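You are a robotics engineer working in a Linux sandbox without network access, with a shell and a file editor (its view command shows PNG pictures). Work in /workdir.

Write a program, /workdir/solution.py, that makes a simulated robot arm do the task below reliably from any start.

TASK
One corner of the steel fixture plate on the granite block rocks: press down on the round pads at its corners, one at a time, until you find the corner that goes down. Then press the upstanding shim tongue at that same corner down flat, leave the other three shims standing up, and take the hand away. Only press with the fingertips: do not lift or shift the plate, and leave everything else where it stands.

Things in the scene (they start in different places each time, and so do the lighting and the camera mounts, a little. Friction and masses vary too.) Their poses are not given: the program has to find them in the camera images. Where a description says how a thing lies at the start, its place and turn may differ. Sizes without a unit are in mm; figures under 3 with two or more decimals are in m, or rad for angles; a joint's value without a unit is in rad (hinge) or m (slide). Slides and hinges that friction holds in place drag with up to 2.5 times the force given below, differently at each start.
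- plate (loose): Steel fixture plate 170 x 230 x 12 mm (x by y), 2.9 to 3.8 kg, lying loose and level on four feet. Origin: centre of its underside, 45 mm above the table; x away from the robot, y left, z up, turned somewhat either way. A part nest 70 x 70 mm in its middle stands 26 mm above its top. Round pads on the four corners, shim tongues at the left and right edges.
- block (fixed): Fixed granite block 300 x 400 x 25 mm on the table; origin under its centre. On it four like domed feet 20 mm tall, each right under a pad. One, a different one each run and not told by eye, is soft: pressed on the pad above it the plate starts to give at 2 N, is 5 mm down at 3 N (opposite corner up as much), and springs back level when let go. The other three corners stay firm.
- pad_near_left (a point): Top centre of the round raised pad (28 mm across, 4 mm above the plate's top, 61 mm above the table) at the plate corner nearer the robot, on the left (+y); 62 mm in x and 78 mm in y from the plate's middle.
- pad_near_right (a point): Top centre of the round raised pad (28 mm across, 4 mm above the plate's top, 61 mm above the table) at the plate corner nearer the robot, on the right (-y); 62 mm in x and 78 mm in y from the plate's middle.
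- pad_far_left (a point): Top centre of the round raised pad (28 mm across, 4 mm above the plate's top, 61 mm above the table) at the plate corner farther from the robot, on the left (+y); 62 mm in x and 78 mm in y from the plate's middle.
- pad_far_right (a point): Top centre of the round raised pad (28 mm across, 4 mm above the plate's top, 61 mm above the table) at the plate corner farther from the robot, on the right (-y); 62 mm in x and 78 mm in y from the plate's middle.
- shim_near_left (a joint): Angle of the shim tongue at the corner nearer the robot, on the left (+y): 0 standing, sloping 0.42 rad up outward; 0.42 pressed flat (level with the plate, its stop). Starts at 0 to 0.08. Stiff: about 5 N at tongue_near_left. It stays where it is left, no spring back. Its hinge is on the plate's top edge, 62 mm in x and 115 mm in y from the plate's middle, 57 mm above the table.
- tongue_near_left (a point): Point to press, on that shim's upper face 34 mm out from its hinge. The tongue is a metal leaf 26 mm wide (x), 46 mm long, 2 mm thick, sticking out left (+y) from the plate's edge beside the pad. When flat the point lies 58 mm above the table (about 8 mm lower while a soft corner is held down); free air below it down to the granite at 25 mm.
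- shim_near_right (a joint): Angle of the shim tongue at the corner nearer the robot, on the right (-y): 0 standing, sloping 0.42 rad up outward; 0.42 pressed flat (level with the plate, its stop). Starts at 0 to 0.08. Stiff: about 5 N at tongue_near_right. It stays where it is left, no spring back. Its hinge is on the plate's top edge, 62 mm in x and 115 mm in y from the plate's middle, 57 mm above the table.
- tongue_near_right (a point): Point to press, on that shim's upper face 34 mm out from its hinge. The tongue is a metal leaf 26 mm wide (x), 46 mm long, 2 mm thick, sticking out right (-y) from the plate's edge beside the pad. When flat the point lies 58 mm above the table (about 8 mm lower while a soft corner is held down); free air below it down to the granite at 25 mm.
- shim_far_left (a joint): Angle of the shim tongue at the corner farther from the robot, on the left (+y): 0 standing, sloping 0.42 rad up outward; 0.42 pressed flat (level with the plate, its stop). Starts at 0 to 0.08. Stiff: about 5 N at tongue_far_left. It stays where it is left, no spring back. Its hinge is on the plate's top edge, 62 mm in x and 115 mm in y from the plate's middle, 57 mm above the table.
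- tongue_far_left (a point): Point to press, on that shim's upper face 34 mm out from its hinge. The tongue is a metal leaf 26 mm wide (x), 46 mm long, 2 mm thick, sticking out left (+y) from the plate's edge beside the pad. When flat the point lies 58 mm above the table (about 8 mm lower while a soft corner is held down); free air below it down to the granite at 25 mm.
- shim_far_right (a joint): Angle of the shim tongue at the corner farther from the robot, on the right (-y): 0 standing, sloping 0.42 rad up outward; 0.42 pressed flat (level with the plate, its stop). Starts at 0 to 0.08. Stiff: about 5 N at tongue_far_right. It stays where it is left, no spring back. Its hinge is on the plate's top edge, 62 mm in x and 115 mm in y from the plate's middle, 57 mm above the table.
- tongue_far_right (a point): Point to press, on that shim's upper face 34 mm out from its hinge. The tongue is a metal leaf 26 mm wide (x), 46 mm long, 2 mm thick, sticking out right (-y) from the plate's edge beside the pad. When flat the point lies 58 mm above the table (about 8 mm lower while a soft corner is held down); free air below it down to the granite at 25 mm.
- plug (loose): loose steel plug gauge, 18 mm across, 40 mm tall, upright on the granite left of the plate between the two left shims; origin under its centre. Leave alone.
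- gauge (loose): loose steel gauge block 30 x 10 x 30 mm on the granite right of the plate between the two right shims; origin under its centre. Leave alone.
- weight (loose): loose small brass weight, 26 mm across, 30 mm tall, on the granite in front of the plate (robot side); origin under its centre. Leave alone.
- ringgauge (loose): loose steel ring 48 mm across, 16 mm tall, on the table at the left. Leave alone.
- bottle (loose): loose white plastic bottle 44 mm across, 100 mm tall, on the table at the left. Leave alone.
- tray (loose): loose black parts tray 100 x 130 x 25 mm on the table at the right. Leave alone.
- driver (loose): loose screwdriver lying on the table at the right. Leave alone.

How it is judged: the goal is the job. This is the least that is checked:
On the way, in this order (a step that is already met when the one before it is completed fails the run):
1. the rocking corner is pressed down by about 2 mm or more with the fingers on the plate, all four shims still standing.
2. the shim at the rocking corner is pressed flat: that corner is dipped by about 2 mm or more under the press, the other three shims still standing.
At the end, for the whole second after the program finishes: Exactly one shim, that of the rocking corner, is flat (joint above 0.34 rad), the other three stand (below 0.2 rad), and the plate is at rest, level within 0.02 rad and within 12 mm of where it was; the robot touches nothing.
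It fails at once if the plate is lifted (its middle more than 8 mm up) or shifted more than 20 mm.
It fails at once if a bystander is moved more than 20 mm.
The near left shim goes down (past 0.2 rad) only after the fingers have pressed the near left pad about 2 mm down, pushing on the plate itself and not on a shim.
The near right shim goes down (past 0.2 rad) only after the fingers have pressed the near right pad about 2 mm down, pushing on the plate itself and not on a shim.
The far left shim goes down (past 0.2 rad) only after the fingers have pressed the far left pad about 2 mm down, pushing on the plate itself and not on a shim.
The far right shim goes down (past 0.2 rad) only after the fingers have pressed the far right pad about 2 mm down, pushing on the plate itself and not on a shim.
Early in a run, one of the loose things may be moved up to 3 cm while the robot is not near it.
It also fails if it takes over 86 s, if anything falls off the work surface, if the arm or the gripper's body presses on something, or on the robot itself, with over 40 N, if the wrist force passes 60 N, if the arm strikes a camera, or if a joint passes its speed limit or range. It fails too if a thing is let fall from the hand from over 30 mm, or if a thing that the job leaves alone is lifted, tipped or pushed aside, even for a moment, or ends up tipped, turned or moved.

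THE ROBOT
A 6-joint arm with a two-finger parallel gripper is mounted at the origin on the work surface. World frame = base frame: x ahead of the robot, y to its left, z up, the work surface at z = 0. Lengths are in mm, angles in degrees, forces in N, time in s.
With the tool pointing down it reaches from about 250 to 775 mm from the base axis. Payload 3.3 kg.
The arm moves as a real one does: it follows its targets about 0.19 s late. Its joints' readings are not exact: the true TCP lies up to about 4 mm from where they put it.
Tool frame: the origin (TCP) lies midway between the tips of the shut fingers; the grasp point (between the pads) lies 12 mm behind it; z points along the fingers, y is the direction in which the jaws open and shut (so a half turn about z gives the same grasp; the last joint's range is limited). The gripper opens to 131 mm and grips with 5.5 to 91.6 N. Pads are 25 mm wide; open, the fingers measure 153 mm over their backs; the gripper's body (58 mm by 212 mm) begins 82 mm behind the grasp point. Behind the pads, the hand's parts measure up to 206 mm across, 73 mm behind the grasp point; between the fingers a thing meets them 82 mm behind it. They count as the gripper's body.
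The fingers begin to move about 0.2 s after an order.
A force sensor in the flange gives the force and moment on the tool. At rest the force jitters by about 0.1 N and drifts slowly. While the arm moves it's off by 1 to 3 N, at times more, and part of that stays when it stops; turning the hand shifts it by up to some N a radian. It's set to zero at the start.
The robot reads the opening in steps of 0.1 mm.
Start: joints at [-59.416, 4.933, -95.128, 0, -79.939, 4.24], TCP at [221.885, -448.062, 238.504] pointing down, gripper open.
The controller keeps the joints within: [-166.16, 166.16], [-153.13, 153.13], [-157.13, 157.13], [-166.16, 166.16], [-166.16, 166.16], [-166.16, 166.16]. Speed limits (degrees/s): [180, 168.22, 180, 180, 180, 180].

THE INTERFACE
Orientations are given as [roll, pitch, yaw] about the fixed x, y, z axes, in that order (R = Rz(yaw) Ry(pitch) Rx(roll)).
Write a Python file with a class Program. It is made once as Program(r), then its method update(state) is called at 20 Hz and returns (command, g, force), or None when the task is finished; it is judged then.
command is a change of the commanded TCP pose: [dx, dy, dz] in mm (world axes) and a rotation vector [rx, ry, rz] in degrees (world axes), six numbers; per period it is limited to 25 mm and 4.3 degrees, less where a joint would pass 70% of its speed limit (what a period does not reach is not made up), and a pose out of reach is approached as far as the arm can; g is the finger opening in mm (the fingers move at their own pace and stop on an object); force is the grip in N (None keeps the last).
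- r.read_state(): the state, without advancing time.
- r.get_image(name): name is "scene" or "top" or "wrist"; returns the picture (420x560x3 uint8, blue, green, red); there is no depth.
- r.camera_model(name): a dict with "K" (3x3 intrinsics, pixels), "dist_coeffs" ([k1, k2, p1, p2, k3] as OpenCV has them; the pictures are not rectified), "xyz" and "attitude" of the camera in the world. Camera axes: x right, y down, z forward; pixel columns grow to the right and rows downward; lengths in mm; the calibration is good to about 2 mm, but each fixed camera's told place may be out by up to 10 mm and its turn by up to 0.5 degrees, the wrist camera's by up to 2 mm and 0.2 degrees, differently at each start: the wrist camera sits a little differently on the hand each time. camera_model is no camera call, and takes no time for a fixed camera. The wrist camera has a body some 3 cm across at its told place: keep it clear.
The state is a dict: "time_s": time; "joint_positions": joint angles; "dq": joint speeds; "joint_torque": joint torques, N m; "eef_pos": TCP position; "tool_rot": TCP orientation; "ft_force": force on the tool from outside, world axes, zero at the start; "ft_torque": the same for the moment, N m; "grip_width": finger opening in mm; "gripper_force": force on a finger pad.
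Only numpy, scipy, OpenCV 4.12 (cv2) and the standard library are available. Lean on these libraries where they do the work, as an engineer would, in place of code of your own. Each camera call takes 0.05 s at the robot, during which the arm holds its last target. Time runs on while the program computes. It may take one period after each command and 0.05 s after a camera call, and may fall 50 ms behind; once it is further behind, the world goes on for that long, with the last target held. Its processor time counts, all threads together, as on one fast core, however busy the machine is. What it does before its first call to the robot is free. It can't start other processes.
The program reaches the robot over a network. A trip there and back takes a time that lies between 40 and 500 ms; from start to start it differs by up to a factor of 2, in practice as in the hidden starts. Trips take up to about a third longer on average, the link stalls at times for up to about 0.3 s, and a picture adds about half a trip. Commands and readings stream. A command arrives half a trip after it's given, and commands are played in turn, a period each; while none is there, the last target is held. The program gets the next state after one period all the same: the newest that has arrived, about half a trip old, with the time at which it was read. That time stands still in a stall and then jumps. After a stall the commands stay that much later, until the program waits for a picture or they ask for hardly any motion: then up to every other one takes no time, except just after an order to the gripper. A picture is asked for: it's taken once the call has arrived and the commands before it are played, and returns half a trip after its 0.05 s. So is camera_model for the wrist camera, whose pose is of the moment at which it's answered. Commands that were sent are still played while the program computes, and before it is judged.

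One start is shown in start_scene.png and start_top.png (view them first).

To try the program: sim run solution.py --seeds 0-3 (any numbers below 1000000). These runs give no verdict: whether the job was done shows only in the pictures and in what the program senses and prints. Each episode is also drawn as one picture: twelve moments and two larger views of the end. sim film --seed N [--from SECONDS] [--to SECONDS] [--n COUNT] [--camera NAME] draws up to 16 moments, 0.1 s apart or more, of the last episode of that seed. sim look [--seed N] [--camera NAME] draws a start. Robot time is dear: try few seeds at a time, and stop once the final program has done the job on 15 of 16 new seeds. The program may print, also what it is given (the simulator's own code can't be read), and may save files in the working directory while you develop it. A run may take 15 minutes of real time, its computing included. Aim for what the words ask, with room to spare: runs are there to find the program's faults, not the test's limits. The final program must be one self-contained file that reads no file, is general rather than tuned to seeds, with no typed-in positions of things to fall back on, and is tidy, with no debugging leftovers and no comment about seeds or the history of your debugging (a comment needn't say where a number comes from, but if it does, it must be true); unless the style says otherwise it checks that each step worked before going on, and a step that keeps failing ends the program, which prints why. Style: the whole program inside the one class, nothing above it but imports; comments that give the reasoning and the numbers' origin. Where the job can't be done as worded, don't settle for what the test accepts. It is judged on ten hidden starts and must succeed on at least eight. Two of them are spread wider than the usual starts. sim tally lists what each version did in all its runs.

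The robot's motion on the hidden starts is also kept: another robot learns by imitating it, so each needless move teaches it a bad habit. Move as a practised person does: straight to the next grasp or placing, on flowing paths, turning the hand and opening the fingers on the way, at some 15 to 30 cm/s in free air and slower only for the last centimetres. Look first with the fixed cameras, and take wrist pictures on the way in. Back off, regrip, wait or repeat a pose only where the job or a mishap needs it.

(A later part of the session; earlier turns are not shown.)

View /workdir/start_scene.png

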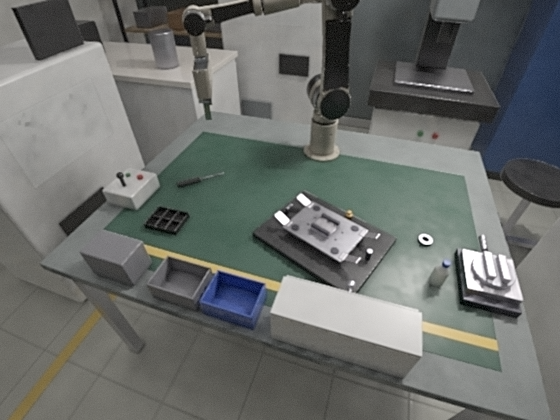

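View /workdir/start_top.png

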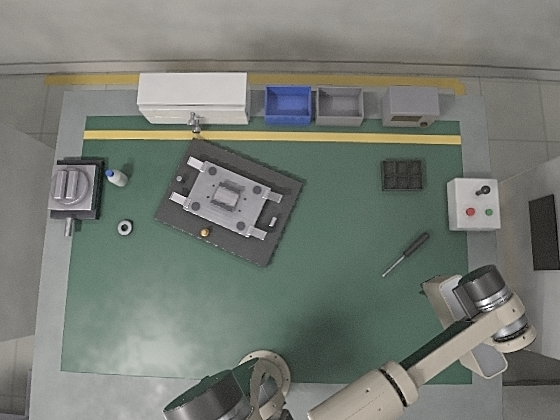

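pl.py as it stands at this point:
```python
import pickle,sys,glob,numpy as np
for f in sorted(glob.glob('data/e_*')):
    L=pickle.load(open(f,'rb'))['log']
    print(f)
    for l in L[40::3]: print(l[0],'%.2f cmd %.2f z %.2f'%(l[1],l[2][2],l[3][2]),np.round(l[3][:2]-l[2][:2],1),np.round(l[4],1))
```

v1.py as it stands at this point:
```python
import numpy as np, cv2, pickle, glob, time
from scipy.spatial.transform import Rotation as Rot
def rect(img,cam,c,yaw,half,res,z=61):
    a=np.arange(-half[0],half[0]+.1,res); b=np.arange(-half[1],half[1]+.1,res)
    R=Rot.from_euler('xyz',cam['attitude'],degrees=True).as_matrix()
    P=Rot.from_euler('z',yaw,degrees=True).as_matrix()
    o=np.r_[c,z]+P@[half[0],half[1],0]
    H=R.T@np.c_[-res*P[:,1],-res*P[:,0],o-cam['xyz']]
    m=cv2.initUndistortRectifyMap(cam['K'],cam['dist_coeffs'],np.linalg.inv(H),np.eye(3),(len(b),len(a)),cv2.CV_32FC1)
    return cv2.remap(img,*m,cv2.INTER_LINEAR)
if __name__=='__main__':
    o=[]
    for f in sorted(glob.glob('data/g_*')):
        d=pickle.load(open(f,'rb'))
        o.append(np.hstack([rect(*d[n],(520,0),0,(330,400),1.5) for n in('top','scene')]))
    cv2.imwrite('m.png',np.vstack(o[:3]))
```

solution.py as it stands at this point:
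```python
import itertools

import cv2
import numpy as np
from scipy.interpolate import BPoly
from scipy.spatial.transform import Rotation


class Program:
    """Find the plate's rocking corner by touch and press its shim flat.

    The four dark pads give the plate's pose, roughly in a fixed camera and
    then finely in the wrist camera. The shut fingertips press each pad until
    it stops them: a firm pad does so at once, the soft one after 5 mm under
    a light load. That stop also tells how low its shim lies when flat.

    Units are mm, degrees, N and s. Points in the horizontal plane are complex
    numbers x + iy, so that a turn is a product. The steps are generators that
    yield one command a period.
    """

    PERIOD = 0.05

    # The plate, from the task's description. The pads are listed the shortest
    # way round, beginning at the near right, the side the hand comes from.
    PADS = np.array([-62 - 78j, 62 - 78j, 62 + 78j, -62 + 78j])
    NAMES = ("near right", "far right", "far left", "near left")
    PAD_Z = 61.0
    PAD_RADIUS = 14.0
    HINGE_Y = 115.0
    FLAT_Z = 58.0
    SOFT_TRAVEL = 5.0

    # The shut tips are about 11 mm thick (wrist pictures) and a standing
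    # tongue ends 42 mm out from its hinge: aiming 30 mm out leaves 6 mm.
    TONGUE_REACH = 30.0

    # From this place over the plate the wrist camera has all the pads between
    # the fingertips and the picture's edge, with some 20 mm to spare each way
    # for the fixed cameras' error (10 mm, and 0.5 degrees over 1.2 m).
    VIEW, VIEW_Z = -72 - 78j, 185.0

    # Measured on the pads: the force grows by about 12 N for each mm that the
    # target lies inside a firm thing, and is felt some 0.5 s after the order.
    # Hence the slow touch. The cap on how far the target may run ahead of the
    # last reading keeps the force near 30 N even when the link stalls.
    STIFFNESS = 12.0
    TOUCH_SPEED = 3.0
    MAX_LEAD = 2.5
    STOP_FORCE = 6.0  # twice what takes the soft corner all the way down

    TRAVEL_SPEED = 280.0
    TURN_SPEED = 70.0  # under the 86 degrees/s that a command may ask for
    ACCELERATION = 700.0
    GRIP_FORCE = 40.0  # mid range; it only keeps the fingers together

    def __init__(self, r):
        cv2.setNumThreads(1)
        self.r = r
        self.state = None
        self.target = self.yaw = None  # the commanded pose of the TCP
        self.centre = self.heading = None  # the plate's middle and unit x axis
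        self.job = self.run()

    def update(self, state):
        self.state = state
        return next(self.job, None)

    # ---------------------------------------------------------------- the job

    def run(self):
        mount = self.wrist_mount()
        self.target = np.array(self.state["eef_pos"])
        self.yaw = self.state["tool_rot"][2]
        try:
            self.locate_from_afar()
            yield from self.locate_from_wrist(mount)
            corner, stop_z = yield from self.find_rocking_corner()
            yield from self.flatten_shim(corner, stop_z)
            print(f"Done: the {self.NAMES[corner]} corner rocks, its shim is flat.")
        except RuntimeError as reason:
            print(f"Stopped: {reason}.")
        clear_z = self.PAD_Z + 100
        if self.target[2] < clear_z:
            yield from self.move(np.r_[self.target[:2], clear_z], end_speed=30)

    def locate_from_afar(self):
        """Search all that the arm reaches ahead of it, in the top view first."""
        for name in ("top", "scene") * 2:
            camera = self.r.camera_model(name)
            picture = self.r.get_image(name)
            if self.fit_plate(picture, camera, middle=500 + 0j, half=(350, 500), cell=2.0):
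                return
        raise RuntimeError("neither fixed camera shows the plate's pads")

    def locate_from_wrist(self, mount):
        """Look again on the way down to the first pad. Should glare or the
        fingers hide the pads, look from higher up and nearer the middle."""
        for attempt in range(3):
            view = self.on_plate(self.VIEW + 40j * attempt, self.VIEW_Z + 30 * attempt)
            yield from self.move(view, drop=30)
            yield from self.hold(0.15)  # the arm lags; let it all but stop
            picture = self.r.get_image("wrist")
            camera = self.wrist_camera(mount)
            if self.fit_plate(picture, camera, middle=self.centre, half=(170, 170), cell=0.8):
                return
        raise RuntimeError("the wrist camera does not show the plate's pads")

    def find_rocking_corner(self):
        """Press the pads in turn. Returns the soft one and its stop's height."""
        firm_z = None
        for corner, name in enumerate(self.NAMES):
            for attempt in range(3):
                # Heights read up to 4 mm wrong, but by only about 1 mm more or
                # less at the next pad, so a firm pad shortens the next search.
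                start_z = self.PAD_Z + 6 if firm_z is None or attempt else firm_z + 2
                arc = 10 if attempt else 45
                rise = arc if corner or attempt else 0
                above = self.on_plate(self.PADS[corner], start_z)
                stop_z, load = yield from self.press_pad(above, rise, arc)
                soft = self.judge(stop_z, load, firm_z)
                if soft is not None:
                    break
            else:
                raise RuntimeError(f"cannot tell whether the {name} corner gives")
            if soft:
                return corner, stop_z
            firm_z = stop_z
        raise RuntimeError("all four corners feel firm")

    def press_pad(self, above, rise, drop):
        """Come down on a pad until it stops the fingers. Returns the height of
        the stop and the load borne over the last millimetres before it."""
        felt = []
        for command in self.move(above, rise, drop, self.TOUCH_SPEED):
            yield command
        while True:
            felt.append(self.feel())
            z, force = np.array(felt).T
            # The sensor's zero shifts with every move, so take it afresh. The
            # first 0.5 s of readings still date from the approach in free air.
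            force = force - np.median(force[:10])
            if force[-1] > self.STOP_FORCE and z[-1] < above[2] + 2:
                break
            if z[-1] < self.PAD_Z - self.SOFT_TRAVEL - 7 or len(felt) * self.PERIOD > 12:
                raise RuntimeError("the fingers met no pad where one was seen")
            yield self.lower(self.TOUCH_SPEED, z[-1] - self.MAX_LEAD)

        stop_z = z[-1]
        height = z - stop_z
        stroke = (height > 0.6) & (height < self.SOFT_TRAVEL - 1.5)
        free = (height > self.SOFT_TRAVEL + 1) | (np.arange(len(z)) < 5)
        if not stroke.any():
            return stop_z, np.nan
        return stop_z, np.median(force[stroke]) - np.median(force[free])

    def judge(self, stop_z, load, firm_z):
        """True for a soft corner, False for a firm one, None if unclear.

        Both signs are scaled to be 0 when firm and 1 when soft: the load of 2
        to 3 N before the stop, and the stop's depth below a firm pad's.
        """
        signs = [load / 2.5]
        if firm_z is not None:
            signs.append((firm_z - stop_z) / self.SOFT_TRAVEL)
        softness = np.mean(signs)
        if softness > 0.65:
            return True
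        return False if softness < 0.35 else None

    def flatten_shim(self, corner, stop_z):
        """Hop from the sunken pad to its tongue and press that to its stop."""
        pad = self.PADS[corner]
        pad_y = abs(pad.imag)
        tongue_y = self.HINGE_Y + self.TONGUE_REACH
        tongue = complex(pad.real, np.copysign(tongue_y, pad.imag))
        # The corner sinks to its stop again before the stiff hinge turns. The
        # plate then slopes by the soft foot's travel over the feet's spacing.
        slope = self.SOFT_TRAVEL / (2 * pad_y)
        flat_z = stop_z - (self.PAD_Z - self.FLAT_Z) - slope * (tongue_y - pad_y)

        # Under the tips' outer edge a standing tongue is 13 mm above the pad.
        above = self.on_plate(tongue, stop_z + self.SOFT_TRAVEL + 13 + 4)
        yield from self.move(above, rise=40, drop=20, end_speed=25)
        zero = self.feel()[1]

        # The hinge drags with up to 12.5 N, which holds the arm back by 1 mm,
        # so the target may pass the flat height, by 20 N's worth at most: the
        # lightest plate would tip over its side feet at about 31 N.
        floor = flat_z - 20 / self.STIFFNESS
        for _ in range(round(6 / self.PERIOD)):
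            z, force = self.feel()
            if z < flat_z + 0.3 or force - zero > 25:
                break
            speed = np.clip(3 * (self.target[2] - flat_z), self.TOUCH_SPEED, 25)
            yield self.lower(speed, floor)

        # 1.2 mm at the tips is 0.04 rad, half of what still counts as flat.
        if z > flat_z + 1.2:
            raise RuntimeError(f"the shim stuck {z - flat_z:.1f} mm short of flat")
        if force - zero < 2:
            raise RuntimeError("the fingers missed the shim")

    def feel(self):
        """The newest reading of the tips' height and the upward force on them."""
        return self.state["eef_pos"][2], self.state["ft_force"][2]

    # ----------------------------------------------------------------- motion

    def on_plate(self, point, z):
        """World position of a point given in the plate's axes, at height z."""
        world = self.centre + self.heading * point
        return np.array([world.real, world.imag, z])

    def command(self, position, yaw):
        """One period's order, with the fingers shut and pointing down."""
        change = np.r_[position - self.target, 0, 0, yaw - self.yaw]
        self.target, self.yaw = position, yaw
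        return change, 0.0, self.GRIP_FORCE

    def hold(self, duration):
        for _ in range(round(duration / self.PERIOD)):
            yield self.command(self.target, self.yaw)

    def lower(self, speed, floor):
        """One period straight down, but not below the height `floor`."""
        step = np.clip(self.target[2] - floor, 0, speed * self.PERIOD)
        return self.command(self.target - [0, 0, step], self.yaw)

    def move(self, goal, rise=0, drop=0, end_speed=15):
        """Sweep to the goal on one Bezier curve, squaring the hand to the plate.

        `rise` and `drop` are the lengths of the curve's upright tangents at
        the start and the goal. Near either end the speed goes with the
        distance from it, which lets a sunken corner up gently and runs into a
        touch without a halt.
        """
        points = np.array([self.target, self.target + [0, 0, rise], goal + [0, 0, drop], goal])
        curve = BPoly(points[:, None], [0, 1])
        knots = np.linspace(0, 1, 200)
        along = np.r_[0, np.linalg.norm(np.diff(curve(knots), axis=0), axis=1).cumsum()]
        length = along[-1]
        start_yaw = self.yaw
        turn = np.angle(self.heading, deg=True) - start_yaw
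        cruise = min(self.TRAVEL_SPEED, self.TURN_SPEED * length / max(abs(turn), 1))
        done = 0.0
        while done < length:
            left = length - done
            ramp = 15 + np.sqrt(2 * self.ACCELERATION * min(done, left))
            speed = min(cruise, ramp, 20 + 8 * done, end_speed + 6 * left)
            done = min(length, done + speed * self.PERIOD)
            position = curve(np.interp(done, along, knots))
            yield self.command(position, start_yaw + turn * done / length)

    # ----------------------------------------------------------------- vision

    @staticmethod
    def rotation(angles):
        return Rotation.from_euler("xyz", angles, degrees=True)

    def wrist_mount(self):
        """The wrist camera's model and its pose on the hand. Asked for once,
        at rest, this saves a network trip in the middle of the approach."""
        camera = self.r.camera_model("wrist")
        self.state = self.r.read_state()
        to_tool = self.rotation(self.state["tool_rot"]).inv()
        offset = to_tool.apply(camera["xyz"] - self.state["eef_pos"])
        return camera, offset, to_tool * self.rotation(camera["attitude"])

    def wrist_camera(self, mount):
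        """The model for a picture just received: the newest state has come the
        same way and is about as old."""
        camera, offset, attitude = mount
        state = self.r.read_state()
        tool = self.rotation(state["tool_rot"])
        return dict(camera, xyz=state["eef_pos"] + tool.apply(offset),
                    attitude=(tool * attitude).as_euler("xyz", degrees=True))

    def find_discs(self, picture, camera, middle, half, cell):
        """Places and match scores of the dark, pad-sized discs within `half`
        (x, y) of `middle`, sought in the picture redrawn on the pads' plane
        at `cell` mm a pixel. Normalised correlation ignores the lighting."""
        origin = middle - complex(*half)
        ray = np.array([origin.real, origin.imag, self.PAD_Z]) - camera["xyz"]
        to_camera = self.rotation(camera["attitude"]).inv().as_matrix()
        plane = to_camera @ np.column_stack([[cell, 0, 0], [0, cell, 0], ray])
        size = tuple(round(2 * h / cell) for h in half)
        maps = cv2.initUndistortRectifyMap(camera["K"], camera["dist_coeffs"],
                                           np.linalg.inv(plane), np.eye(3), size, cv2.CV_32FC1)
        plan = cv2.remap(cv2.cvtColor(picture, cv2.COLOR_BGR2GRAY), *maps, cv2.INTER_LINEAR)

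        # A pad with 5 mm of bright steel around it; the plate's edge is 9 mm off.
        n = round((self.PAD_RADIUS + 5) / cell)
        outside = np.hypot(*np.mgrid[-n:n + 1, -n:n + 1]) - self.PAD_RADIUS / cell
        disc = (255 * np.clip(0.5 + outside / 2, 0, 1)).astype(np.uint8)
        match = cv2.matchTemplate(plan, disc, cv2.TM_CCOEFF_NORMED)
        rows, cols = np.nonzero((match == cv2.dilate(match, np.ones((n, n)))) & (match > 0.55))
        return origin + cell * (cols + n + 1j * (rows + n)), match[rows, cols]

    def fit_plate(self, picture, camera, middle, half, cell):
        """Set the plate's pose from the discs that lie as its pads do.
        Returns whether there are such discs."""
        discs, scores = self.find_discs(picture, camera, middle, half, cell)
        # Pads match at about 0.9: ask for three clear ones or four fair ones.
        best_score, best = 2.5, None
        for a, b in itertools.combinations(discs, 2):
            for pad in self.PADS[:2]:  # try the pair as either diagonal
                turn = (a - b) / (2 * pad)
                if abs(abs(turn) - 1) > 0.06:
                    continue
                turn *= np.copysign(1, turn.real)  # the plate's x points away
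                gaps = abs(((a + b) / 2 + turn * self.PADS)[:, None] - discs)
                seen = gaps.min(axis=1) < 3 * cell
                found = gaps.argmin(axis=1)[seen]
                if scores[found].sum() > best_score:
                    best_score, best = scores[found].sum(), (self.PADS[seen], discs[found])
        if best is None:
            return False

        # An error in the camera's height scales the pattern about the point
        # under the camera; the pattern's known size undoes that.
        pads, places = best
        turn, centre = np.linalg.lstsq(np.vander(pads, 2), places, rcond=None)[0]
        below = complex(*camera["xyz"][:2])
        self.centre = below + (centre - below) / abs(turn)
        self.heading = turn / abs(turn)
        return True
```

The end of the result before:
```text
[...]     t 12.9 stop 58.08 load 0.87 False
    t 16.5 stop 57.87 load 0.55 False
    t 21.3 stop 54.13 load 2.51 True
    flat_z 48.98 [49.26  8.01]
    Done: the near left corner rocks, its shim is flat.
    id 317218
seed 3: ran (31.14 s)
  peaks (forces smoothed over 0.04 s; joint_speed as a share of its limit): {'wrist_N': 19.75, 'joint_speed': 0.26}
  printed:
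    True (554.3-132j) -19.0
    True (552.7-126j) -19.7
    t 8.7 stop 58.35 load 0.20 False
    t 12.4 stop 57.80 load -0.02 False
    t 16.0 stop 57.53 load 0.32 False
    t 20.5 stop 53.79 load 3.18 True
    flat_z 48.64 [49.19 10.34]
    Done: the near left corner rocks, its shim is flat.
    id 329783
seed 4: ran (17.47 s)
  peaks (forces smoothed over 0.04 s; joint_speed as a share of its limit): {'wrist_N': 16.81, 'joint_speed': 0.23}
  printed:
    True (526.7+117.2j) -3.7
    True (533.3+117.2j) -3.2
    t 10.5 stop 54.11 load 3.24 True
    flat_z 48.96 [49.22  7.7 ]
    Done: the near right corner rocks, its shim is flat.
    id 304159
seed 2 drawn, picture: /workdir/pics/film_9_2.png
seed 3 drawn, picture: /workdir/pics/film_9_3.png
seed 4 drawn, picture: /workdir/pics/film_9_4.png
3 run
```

```bash
cd /workdir; cat > pl.py <<'E'
import pickle,sys,numpy as np,cv2
o=[]
for i in sys.argv[1:]:
    L=pickle.load(open('data/d_%s.pkl'%i,'rb'))['log']
    im=np.full((400,1600,3),255,np.uint8); t=np.array([l[1] for l in L]); X=(t-3)*56
    for z in range(45,95,5):
        cv2.line(im,(0,380-(z-45)*8),(1600,380-(z-45)*8),(220,)*3); cv2.putText(im,'%d/%dN'%(z,z-45),(0,380-(z-45)*8),0,.4,0)
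    for k in range(3,32): cv2.line(im,((k-3)*56,0),((k-3)*56,400),(235,)*3)
    for y,c in (([l[2][2]-45 for l in L],(0,160,0)),([l[3][2]-45 for l in L],(255,0,0)),([l[4][2] for l in L],(0,0,255))):
        cv2.polylines(im,[np.c_[X,380-np.array(y)*8].astype(np.int32)],False,c)
    o.append(im)
cv2.imwrite('m.png',np.vstack(o))
E
python3 pl.py 317218 329783 304159
python3 -c "
import pickle,numpy as np
for i in (317218,329783,304159):
    L=pickle.load(open('data/d_%s.pkl'%i,'rb'))['log']
    print([(round(float(l[3][2]),2),round(float(l[4][2]),1)) for l in L if l[0]!='go' and l[3][2]<51])"
```

View /workdir/m.png

View /workdir/pics/film_9_3.png

```text
[(51.0, 6.4), (50.81, 5.9), (50.63, 6.2), (50.48, 5.9), (50.34, 6.1), (50.2, 6.5), (50.03, 6.6), (49.95, 6.9), (49.79, 7.4), (49.67, 7.5), (49.56, 7.2), (49.41, 7.9), (49.26, 8.0), (49.14, 8.3), (49.05, 8.3), (48.94, 8.3), (48.9, 8.2), (48.85, 8.3), (48.84, 8.3), (48.82, 7.9), (48.82, 8.1), (48.82, 7.7), (48.82, 7.7), (48.82, 7.7), (48.82, 7.8), (48.82, 7.8), (49.05, 4.8), (50.56, 0.9)]
[(50.91, 9.2), (50.84, 8.9), (50.6, 9.2), (50.53, 8.7), (50.33, 9.0), (50.16, 9.3), (50.04, 9.3), (49.88, 9.5), (49.76, 10.1), (49.63, 10.0), (49.47, 10.0), (49.37, 10.3), (49.29, 10.0), (49.25, 10.5), (49.22, 10.6), (49.21, 10.8), (49.2, 10.4), (49.19, 10.7), (49.19, 10.6), (49.19, 10.7), (49.19, 10.7), (49.19, 10.6), (49.19, 10.8), (49.19, 10.7), (49.18, 10.8), (49.19, 10.7), (49.19, 11.0), (49.19, 10.6), (49.19, 10.8), (49.19, 10.7), (49.19, 10.6), (49.19, 10.8), (49.2, 10.9), (49.19, 10.7), (49.19, 10.6), (49.19, 10.6), (49.19, 10.6), (49.19, 10.7), (49.19, 10.6), (49.19, 10.5), (49.19, 10.7), (49.19, 10.5), (49.19, 10.8), (49.18, 10.6), (49.19, 10.5), (49.19, 10.6), (49.19, 10.7), (49.19, 10.8), (49.19, 10.6), (49.19, 10.4), (49.19, 10.8), (49.19, 10.7), (49.19, 10.6), (49.19, 10.9), (49.19, 10.7), (49.19, 10.6), (49.19, 10.4), (49.19, 11.1), (49.19, 10.3), (49.19, 10.5), (49.19, 10.6), (49.19, 10.5), (49.19, 11.0), (49.19, 10.7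), (49.19, 10.9), (49.19, 10.8), (49.19, 10.5), (49.19, 11.1), (49.19, 10.7), (49.18, 10.9), (49.19, 10.5), (49.19, 10.6), (49.19, 10.7), (49.19, 10.7), (49.2, 10.6), (49.19, 10.7), (49.19, 10.3), (49.19, 10.5), (49.19, 10.3), (49.19, 10.3), (49.19, 10.9), (49.19, 11.0), (49.19, 10.7), (49.19, 10.5), (49.19, 10.4), (49.19, 10.5), (49.18, 10.7), (49.19, 10.2), (49.19, 10.5), (49.31, 7.5), (49.85, 0.6)]
[(50.93, 6.2), (50.73, 7.0), (50.57, 6.4), (50.38, 6.2), (50.26, 6.4), (50.11, 6.3), (49.97, 6.3), (49.83, 6.8), (49.71, 7.2), (49.62, 6.8), (49.45, 7.1), (49.32, 7.3), (49.22, 7.7), (49.08, 8.4), (48.95, 8.3), (48.79, 8.7), (48.7, 9.6), (48.64, 10.3), (48.64, 10.5), (48.63, 10.7), (48.62, 10.6), (48.62, 10.4), (48.63, 10.9), (48.62, 10.7), (48.8, 7.2), (49.83, 1.6)]
```

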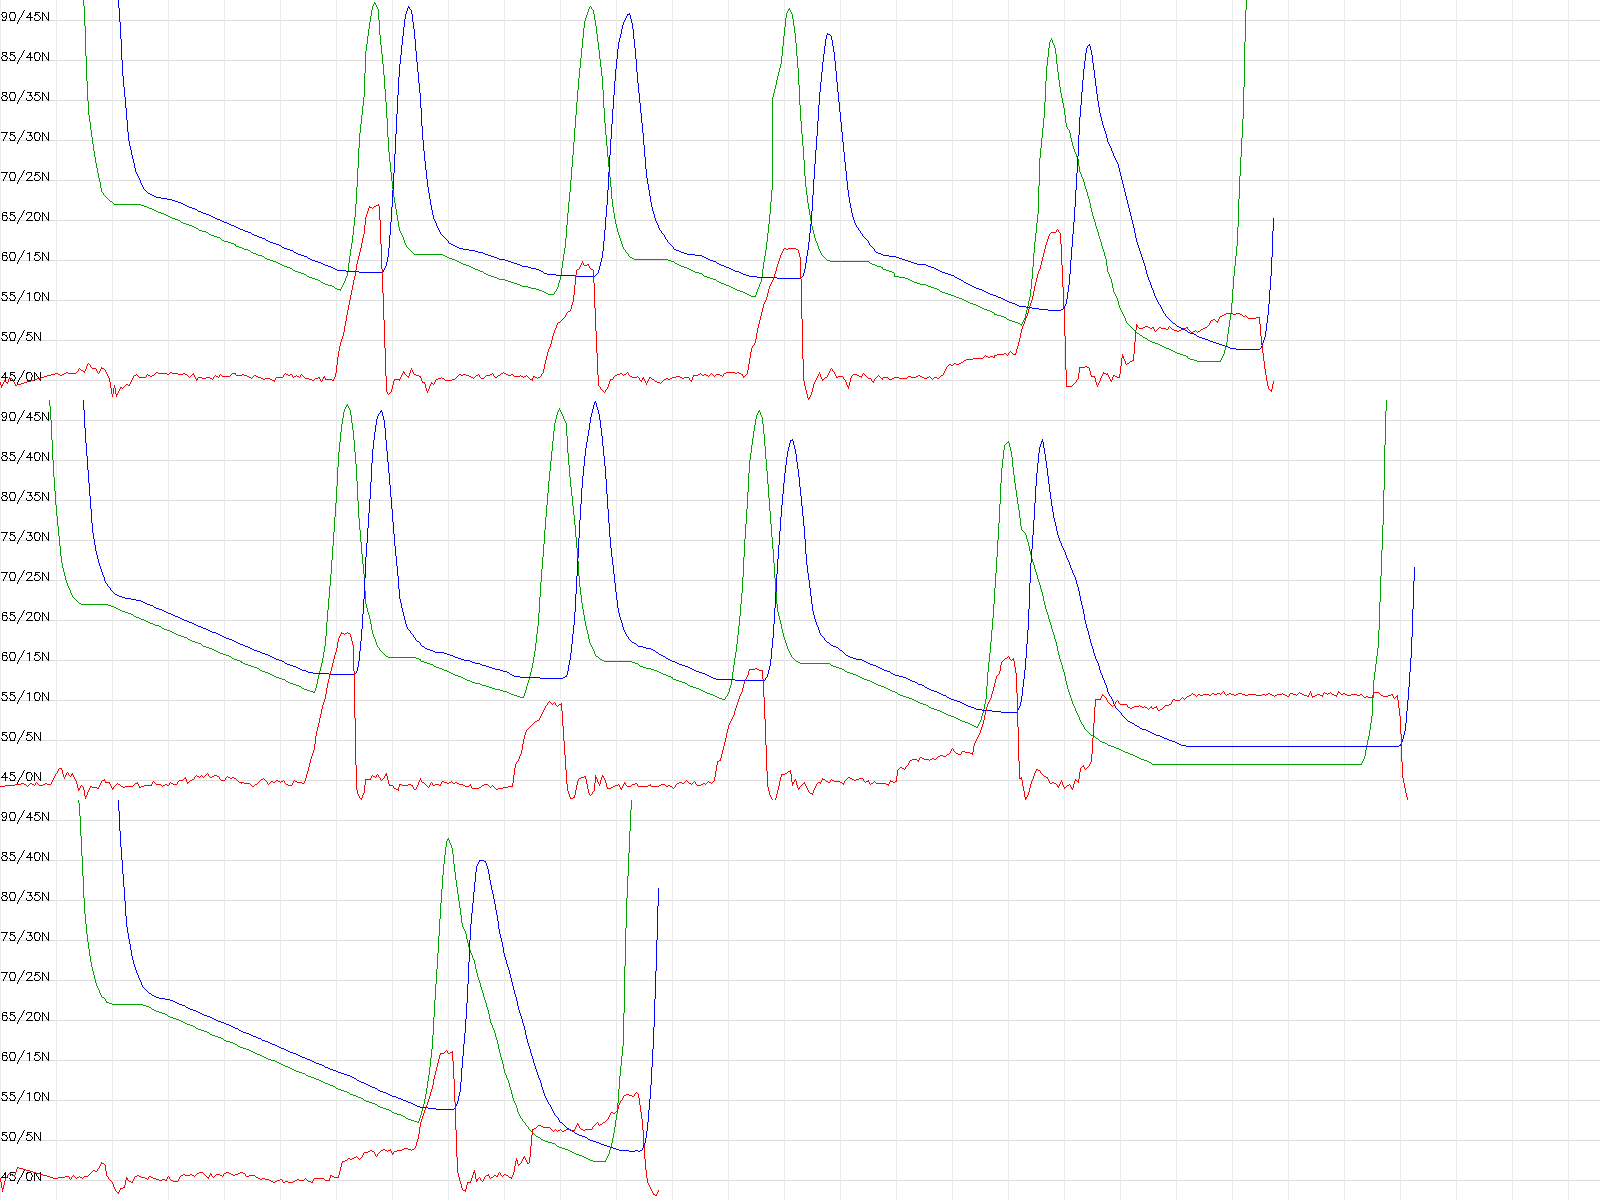

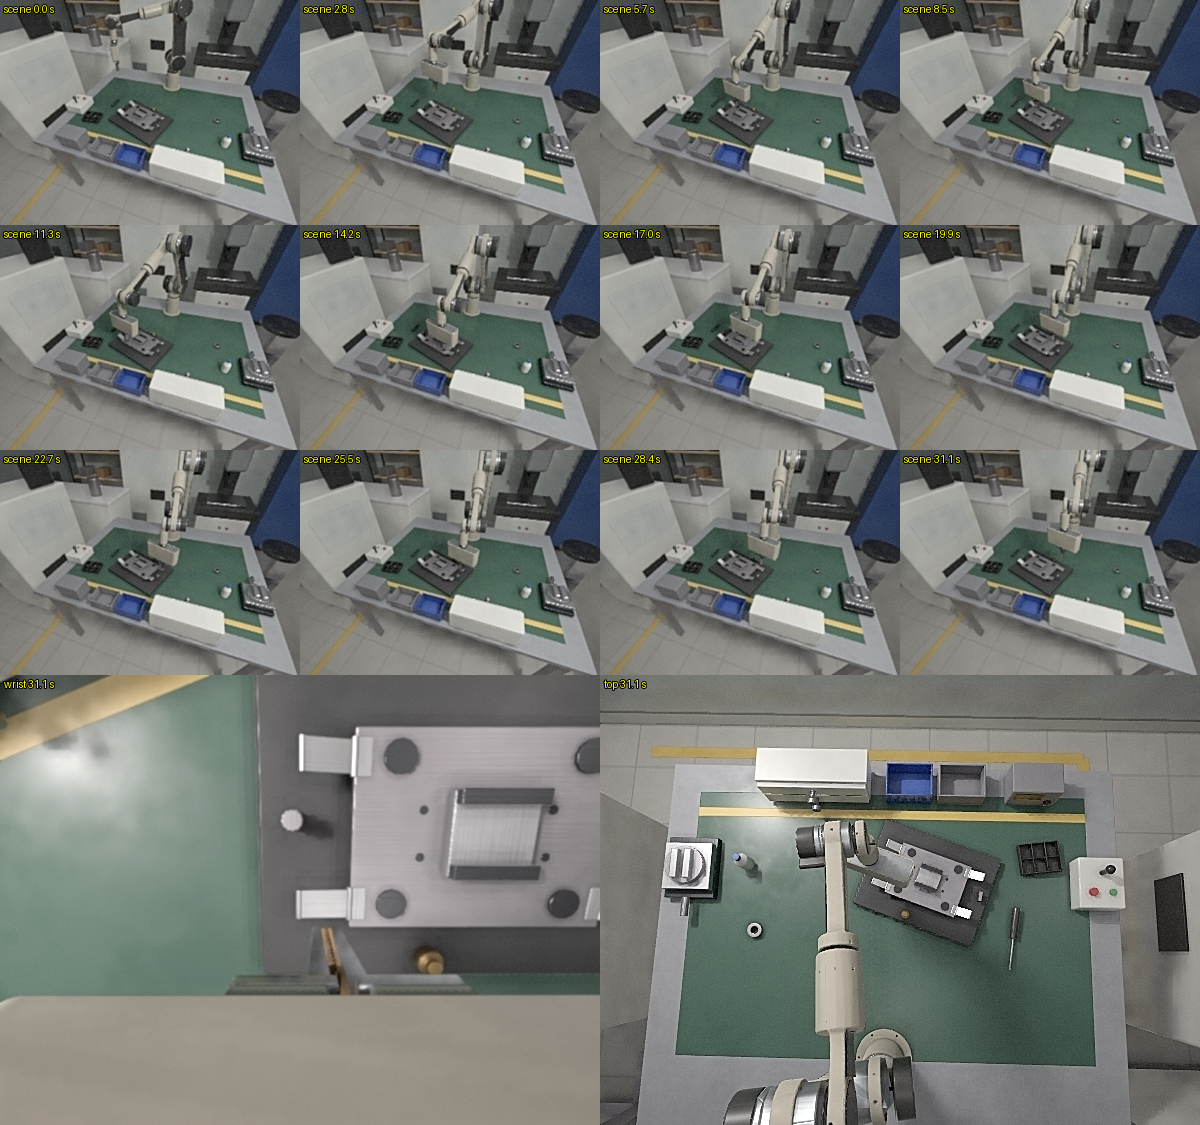

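```bash
cd /workdir; python3 - <<'E'
s=open('solution.py').read()
def rep(a,b):
    global s
    assert s.count(a)==1,a
    s=s.replace(a,b)
rep(s[s.index("    # Measured on the pads: the"):s.index("    STOP_FORCE =")],
'''    # Measured: each mm that the target lies inside a firm thing adds from about
    # 4.5 N (on a tongue) to 12 N (on a pad), felt some 0.5 s after the order.
    # Hence the slow touch. The cap on how far the target may run ahead of the
    # last reading keeps a pad's load to some 36 N even when the link stalls.
    LEAST_STIFFNESS = 4.5
    TOUCH_SPEED = 3.0
    MAX_LEAD = 3.0
''')
rep("        self.job = self.run()","        self.zero_force = 0.0\n        self.job = self.run()")
rep("self.PAD_Z + 6 if","self.PAD_Z + 4.5 if")
rep("firm_z + 2\n","firm_z + 1.5\n")
rep(s[s.index("        felt = []"):s.index("    def judge")],
'''        yield from self.move(above, rise, drop, self.TOUCH_SPEED)
        # The sensor's zero shifts with every move, so take it afresh from the
        # first 0.5 s of readings, which still date from the approach.
        early = round(0.5 / self.PERIOD)
        lowest = self.PAD_Z - self.SOFT_TRAVEL - 7  # well past the readings' 4 mm error
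        felt = []
        while True:
            felt.append(self.feel())
            z, force = np.array(felt).T
            self.zero_force = np.median(force[:early])
            # While the hand is still swinging in, a force is the sensor's error.
            if force[-1] - self.zero_force > self.STOP_FORCE and z[-1] < above[2] + 5:
                break
            if z[-1] < lowest or len(felt) * self.PERIOD > 12:
                raise RuntimeError("the fingers met no pad where one was seen")
            yield self.lower(self.TOUCH_SPEED, min(z[-1], above[2]) - self.MAX_LEAD)

        # Compare the middle of a soft corner's stroke with the air above it.
        stop_z = z[-1]
        height = z - stop_z
        stroke = (height > 0.6) & (height < self.SOFT_TRAVEL - 1.5)
        free = height > self.SOFT_TRAVEL + 0.5
        free[:early] = True
        if not stroke.any():
            return stop_z, np.nan
        return stop_z, np.median(force[stroke]) - np.median(force[free])

''')
rep(s[s.index("        zero = self.feel()[1]"):s.index("    def feel")],
'''
        # Press until the tips read all but flat; the orders still on their way
        # then seat the tongue. The hinge drags with up to 12.5 N, or 17 N under
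        # the tips' inner edge. Give up at 20 N: the lightest plate would tip
        # over its side feet at about 31 N.
        for _ in range(round(6 / self.PERIOD)):
            z, force = self.feel()
            load = force - self.zero_force
            if z < flat_z + 0.3 or load > 20:
                break
            speed = np.clip(4 * (self.target[2] - flat_z), self.TOUCH_SPEED, 25)
            yield self.lower(speed, flat_z - 1.2 - load / self.LEAST_STIFFNESS)

        # 1.2 mm at the tips is 0.04 rad, half the 0.08 rad that flat may lack.
        if z > flat_z + 1.2:
            raise RuntimeError(f"the shim stuck {z - flat_z:.1f} mm short of flat")
        if load < 2:
            raise RuntimeError("the fingers missed the shim")

''')
open('solution.py','w').write(s)
E
cat solution.py tail.py > dev.py; sim run dev.py --seeds 3,5,6,7 | tee out.txt;  python3 pl.py $(awk '$1=="id"{print $2}' out.txt)
```

View /workdir/m.png

```text
seed 3: ran (29.08 s)
  peaks (forces smoothed over 0.04 s; joint_speed as a share of its limit): {'wrist_N': 19.01, 'joint_speed': 0.26}
  printed:
    True (554.3-132j) -19.0
    True (552.7-126j) -19.7
    t 7.7 stop 58.37 load 1.05 None
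    t 11.9 stop 58.34 load 0.35 False
    t 15.0 stop 57.78 load 0.40 False
    t 17.9 stop 57.54 load 0.64 False
    t 21.7 stop 53.81 load 2.95 True
    flat_z 48.66 [48.84 11.37]
    Done: the near left corner rocks, its shim is flat.
    id 329783
seed 5: ran (24.42 s)
  peaks (forces smoothed over 0.04 s; joint_speed as a share of its limit): {'wrist_N': 21.4, 'joint_speed': 0.26}
  printed:
    True (536.7+165.2j) 6.8
    True (540.2+166.1j) 7.0
    t 8.8 stop 58.54 load -0.28 False
    t 12.1 stop 57.69 load 0.37 False
    t 16.5 stop 52.96 load 2.61 True
    flat_z 47.81 [48.06 10.08]
    Done: the far left corner rocks, its shim is flat.
    id 314313
seed 6: ran (24.9 s)
  peaks (forces smoothed over 0.04 s; joint_speed as a share of its limit): {'wrist_N': 22.24, 'joint_speed': 0.24}
  printed:
    True (526-23.7j) 14.4
    True (529.9-20.4j) 14.5
    t 8.0 stop 58.36 load -0.09 False
    t 11.0 stop 57.88 load 0.44 False
    t 13.7 stop 57.93 load 0.07 False
    t 17.6 stop 54.20 load 2.95 True
    flat_z 49.05 [49.23  9.83]
    Done: the near left corner rocks, its shim is flat.
    id 339711
seed 7: ran (19.21 s)
  peaks (forces smoothed over 0.04 s; joint_speed as a share of its limit): {'wrist_N': 20.14, 'joint_speed': 0.24}
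  printed:
    True (507.9-6.1j) -1.7
    True (509.3-3.3j) -2.2
    t 7.8 stop 58.64 load 0.39 False
    t 12.1 stop 53.59 load 2.61 True
    flat_z 48.44 [48.68  9.42]
    Done: the far right corner rocks, its shim is flat.
    id 298073
seed 3 drawn, picture: /workdir/pics/film_13_3.png
seed 5 drawn, picture: /workdir/pics/film_13_5.png
seed 6 drawn, picture: /workdir/pics/film_13_6.png
seed 7 drawn, picture: /workdir/pics/film_13_7.png
4 run
```

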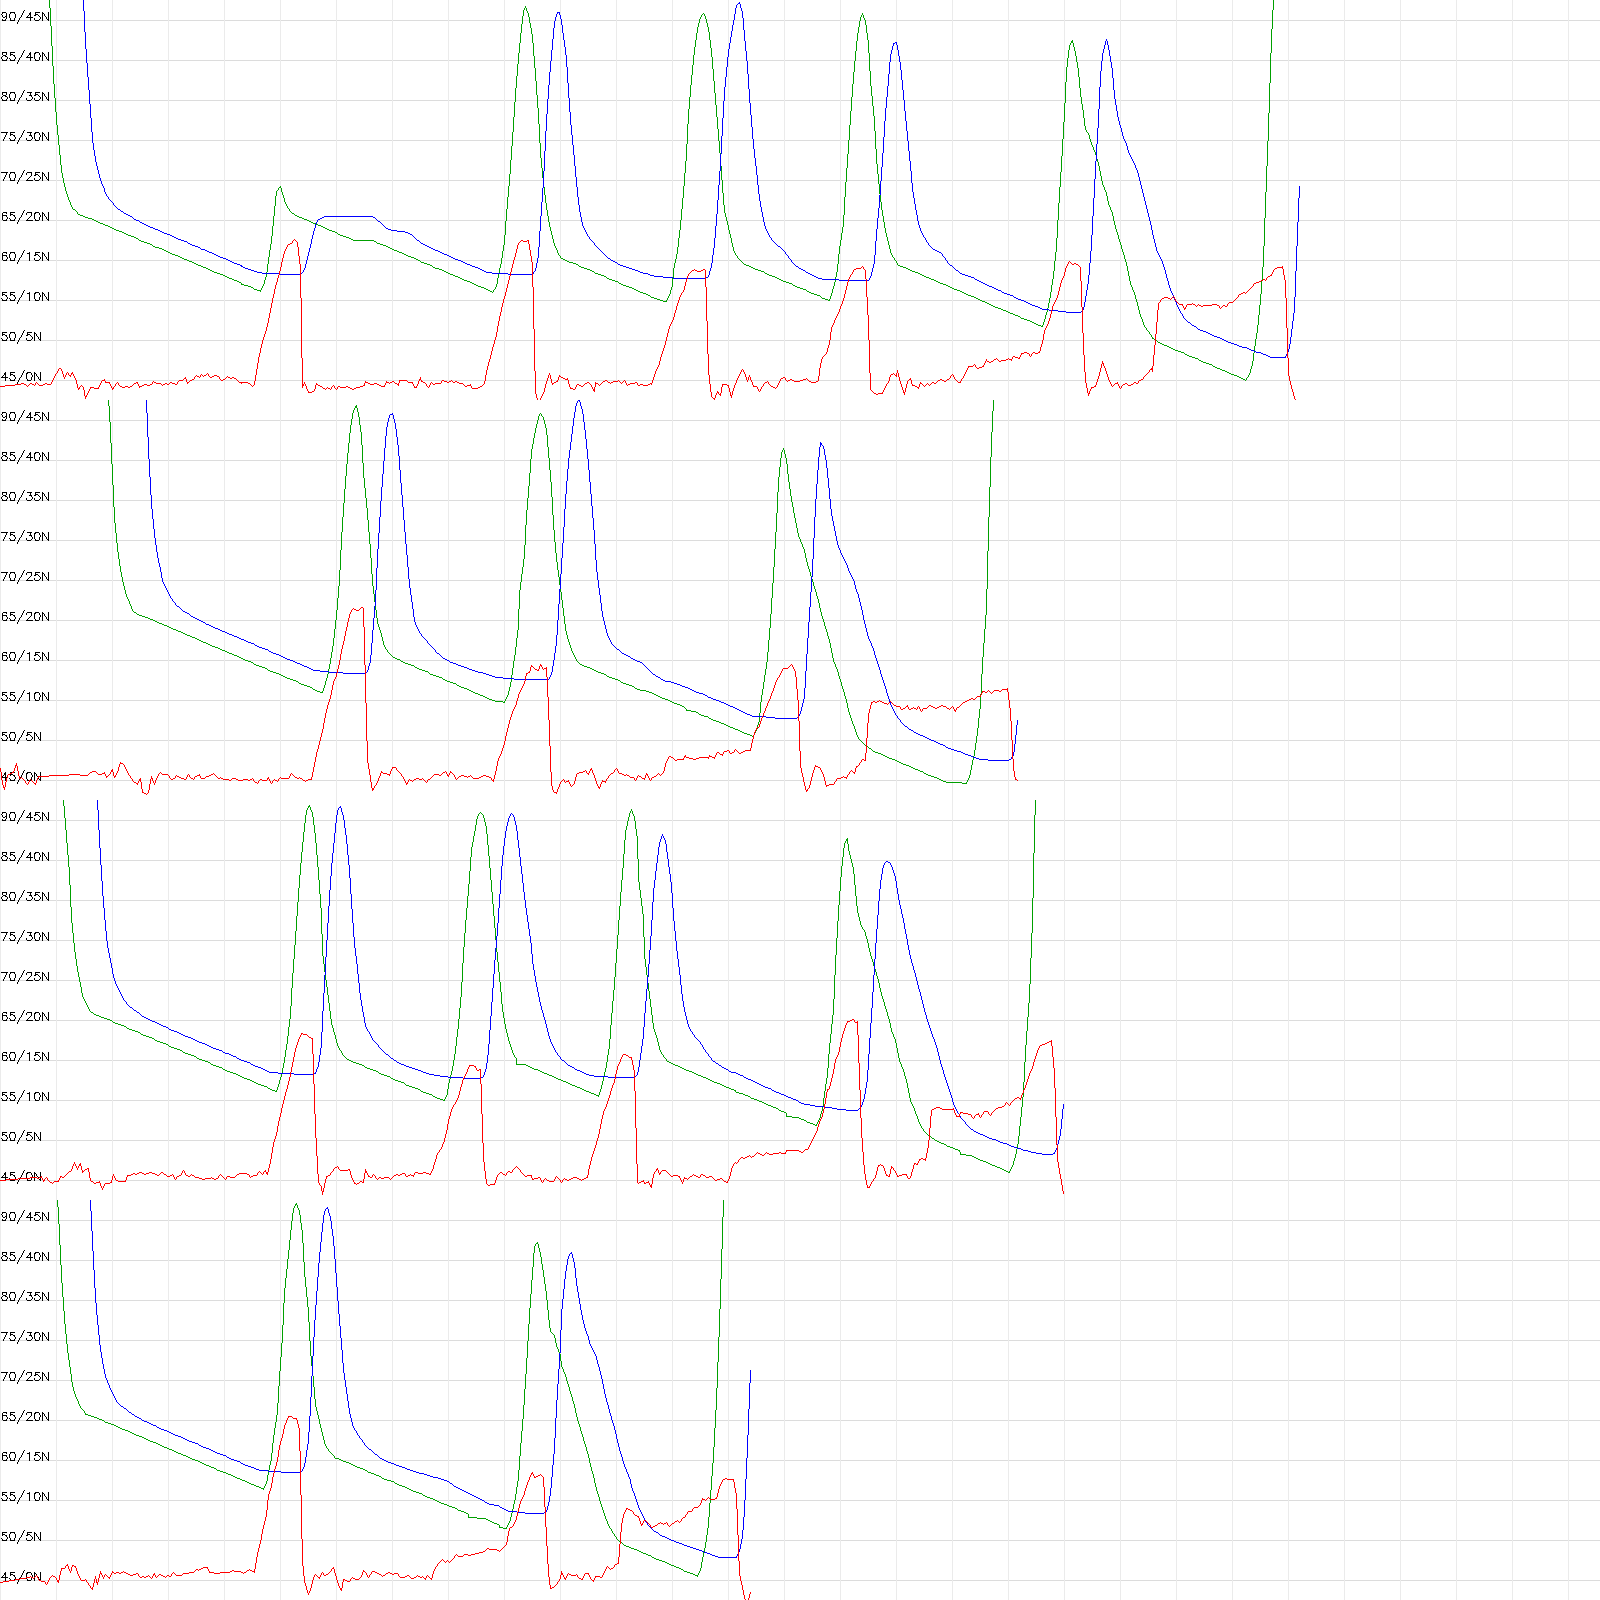

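```bash
cd /workdir; python3 - <<'E'
s=open('solution.py').read()
def rep(a,b):
    global s
    assert s.count(a)==1,a
    s=s.replace(a,b)
rep('''                arc = 10 if attempt else 45
                rise = arc if corner or attempt else 0
''','''                rise = 45 if corner or attempt else 0  # the first time it is up already
''')
rep("self.press_pad(above, rise, arc)","self.press_pad(above, rise)")
rep("def press_pad(self, above, rise, drop)","def press_pad(self, above, rise)")
rep("self.move(above, rise, drop, self.TOUCH_SPEED)","self.move(above, rise, drop=45, end_speed=self.TOUCH_SPEED)")
rep('''a firm pad's.
''','''a firm pad's. The
        sensor's wander can show 1 N on a firm pad, so the doubt begins above that.
''')
rep("softness > 0.65","softness > 0.7"); rep("softness < 0.35","softness < 0.5")
rep("    def wrist_mount","    def wrist_mount")
open('solution.py','w').write(s)
E
cat > chk.py <<'E'
import pickle,glob,numpy as np,cv2,time
from v1 import rect
from solution import Program
o=[]
rng=np.random.default_rng(0)
for f in sorted(glob.glob('data/d_*')):
    d=pickle.load(open(f,'rb')); c,h=d['c'],d['h']; im,cam=d['pics'][-1]
    t=d['log'][-1][2]; p=(complex(*t[:2])-c)/h; m=c+h*1j*p.imag*.85
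    a=rect(im,cam,(m.real,m.imag),np.angle(h,deg=True),(100,60),.4,55)
    cv2.putText(a,'%d %d'%(round(p.real),round(p.imag)),(5,15),0,.5,(0,0,255)); o.append(a)
    # detector under altered exposure/noise
    for (im,cam),k in zip(d['pics'][:2],(dict(middle=500+0j,half=(350,500),cell=2.),dict(middle=c+25+25j,half=(170,170),cell=.8))):
        r=[]
        for g in (1,.35,1.6):
            P=Program(None); t0=time.process_time()
            ok=P.fit_plate(np.clip(im*float(g)+rng.normal(0,4,im.shape),0,255).astype(np.uint8),cam,**k)
            r.append(round(float(abs(P.centre-c)),1) if ok else None)
        print(f,r,round(time.process_time()-t0,3))
for f in glob.glob('data/g_*'):
    d=pickle.load(open(f,'rb'));r=[]
    for n in('top','scene'):
        P=Program(None); P.fit_plate(*d[n],middle=500+0j,half=(350,500),cell=2.); r.append(P.centre)
    print(r)
cv2.imwrite('m.png',np.hstack(o))
E
python3 chk.py
```

View /workdir/m.png

```text
data/d_298073.pkl [3.2, 3.2, 3.4] 0.032
data/d_298073.pkl [0.1, 0.1, 0.3] 0.035
data/d_304159.pkl [6.6, 6.6, 6.6] 0.032
data/d_304159.pkl [0.3, 0.3, 0.3] 0.032
data/d_314313.pkl [3.6, 2.7, 3.6] 0.034
data/d_314313.pkl [0.2, 0.2, 0.1] 0.03
data/d_317218.pkl [8.2, 8.2, 8.2] 0.028
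data/d_317218.pkl [0.2, 0.2, 0.3] 0.029
data/d_329783.pkl [6.2, 6.3, 6.4] 0.028
data/d_329783.pkl [0.2, 0.2, 0.1] 0.028
data/d_339711.pkl [5.1, 5.1, 5.1] 0.029
data/d_339711.pkl [0.3, 0.6, 0.4] 0.028
[np.complex128(520.1673754890978-129.38571012429205j), np.complex128(498.0687973407761-131.33314918631214j)]
[np.complex128(485.233887805015-14.743799137887521j), np.complex128(487.65904149533344-30.041103401874665j)]
[np.complex128(514.268919083093+74.58345534855027j), np.complex128(495.50863958111256+79.37395027916662j)]
[np.complex128(554.3253298570912-131.95873609170874j), np.complex128(548.7662677001322-127.48274609863822j)]
```

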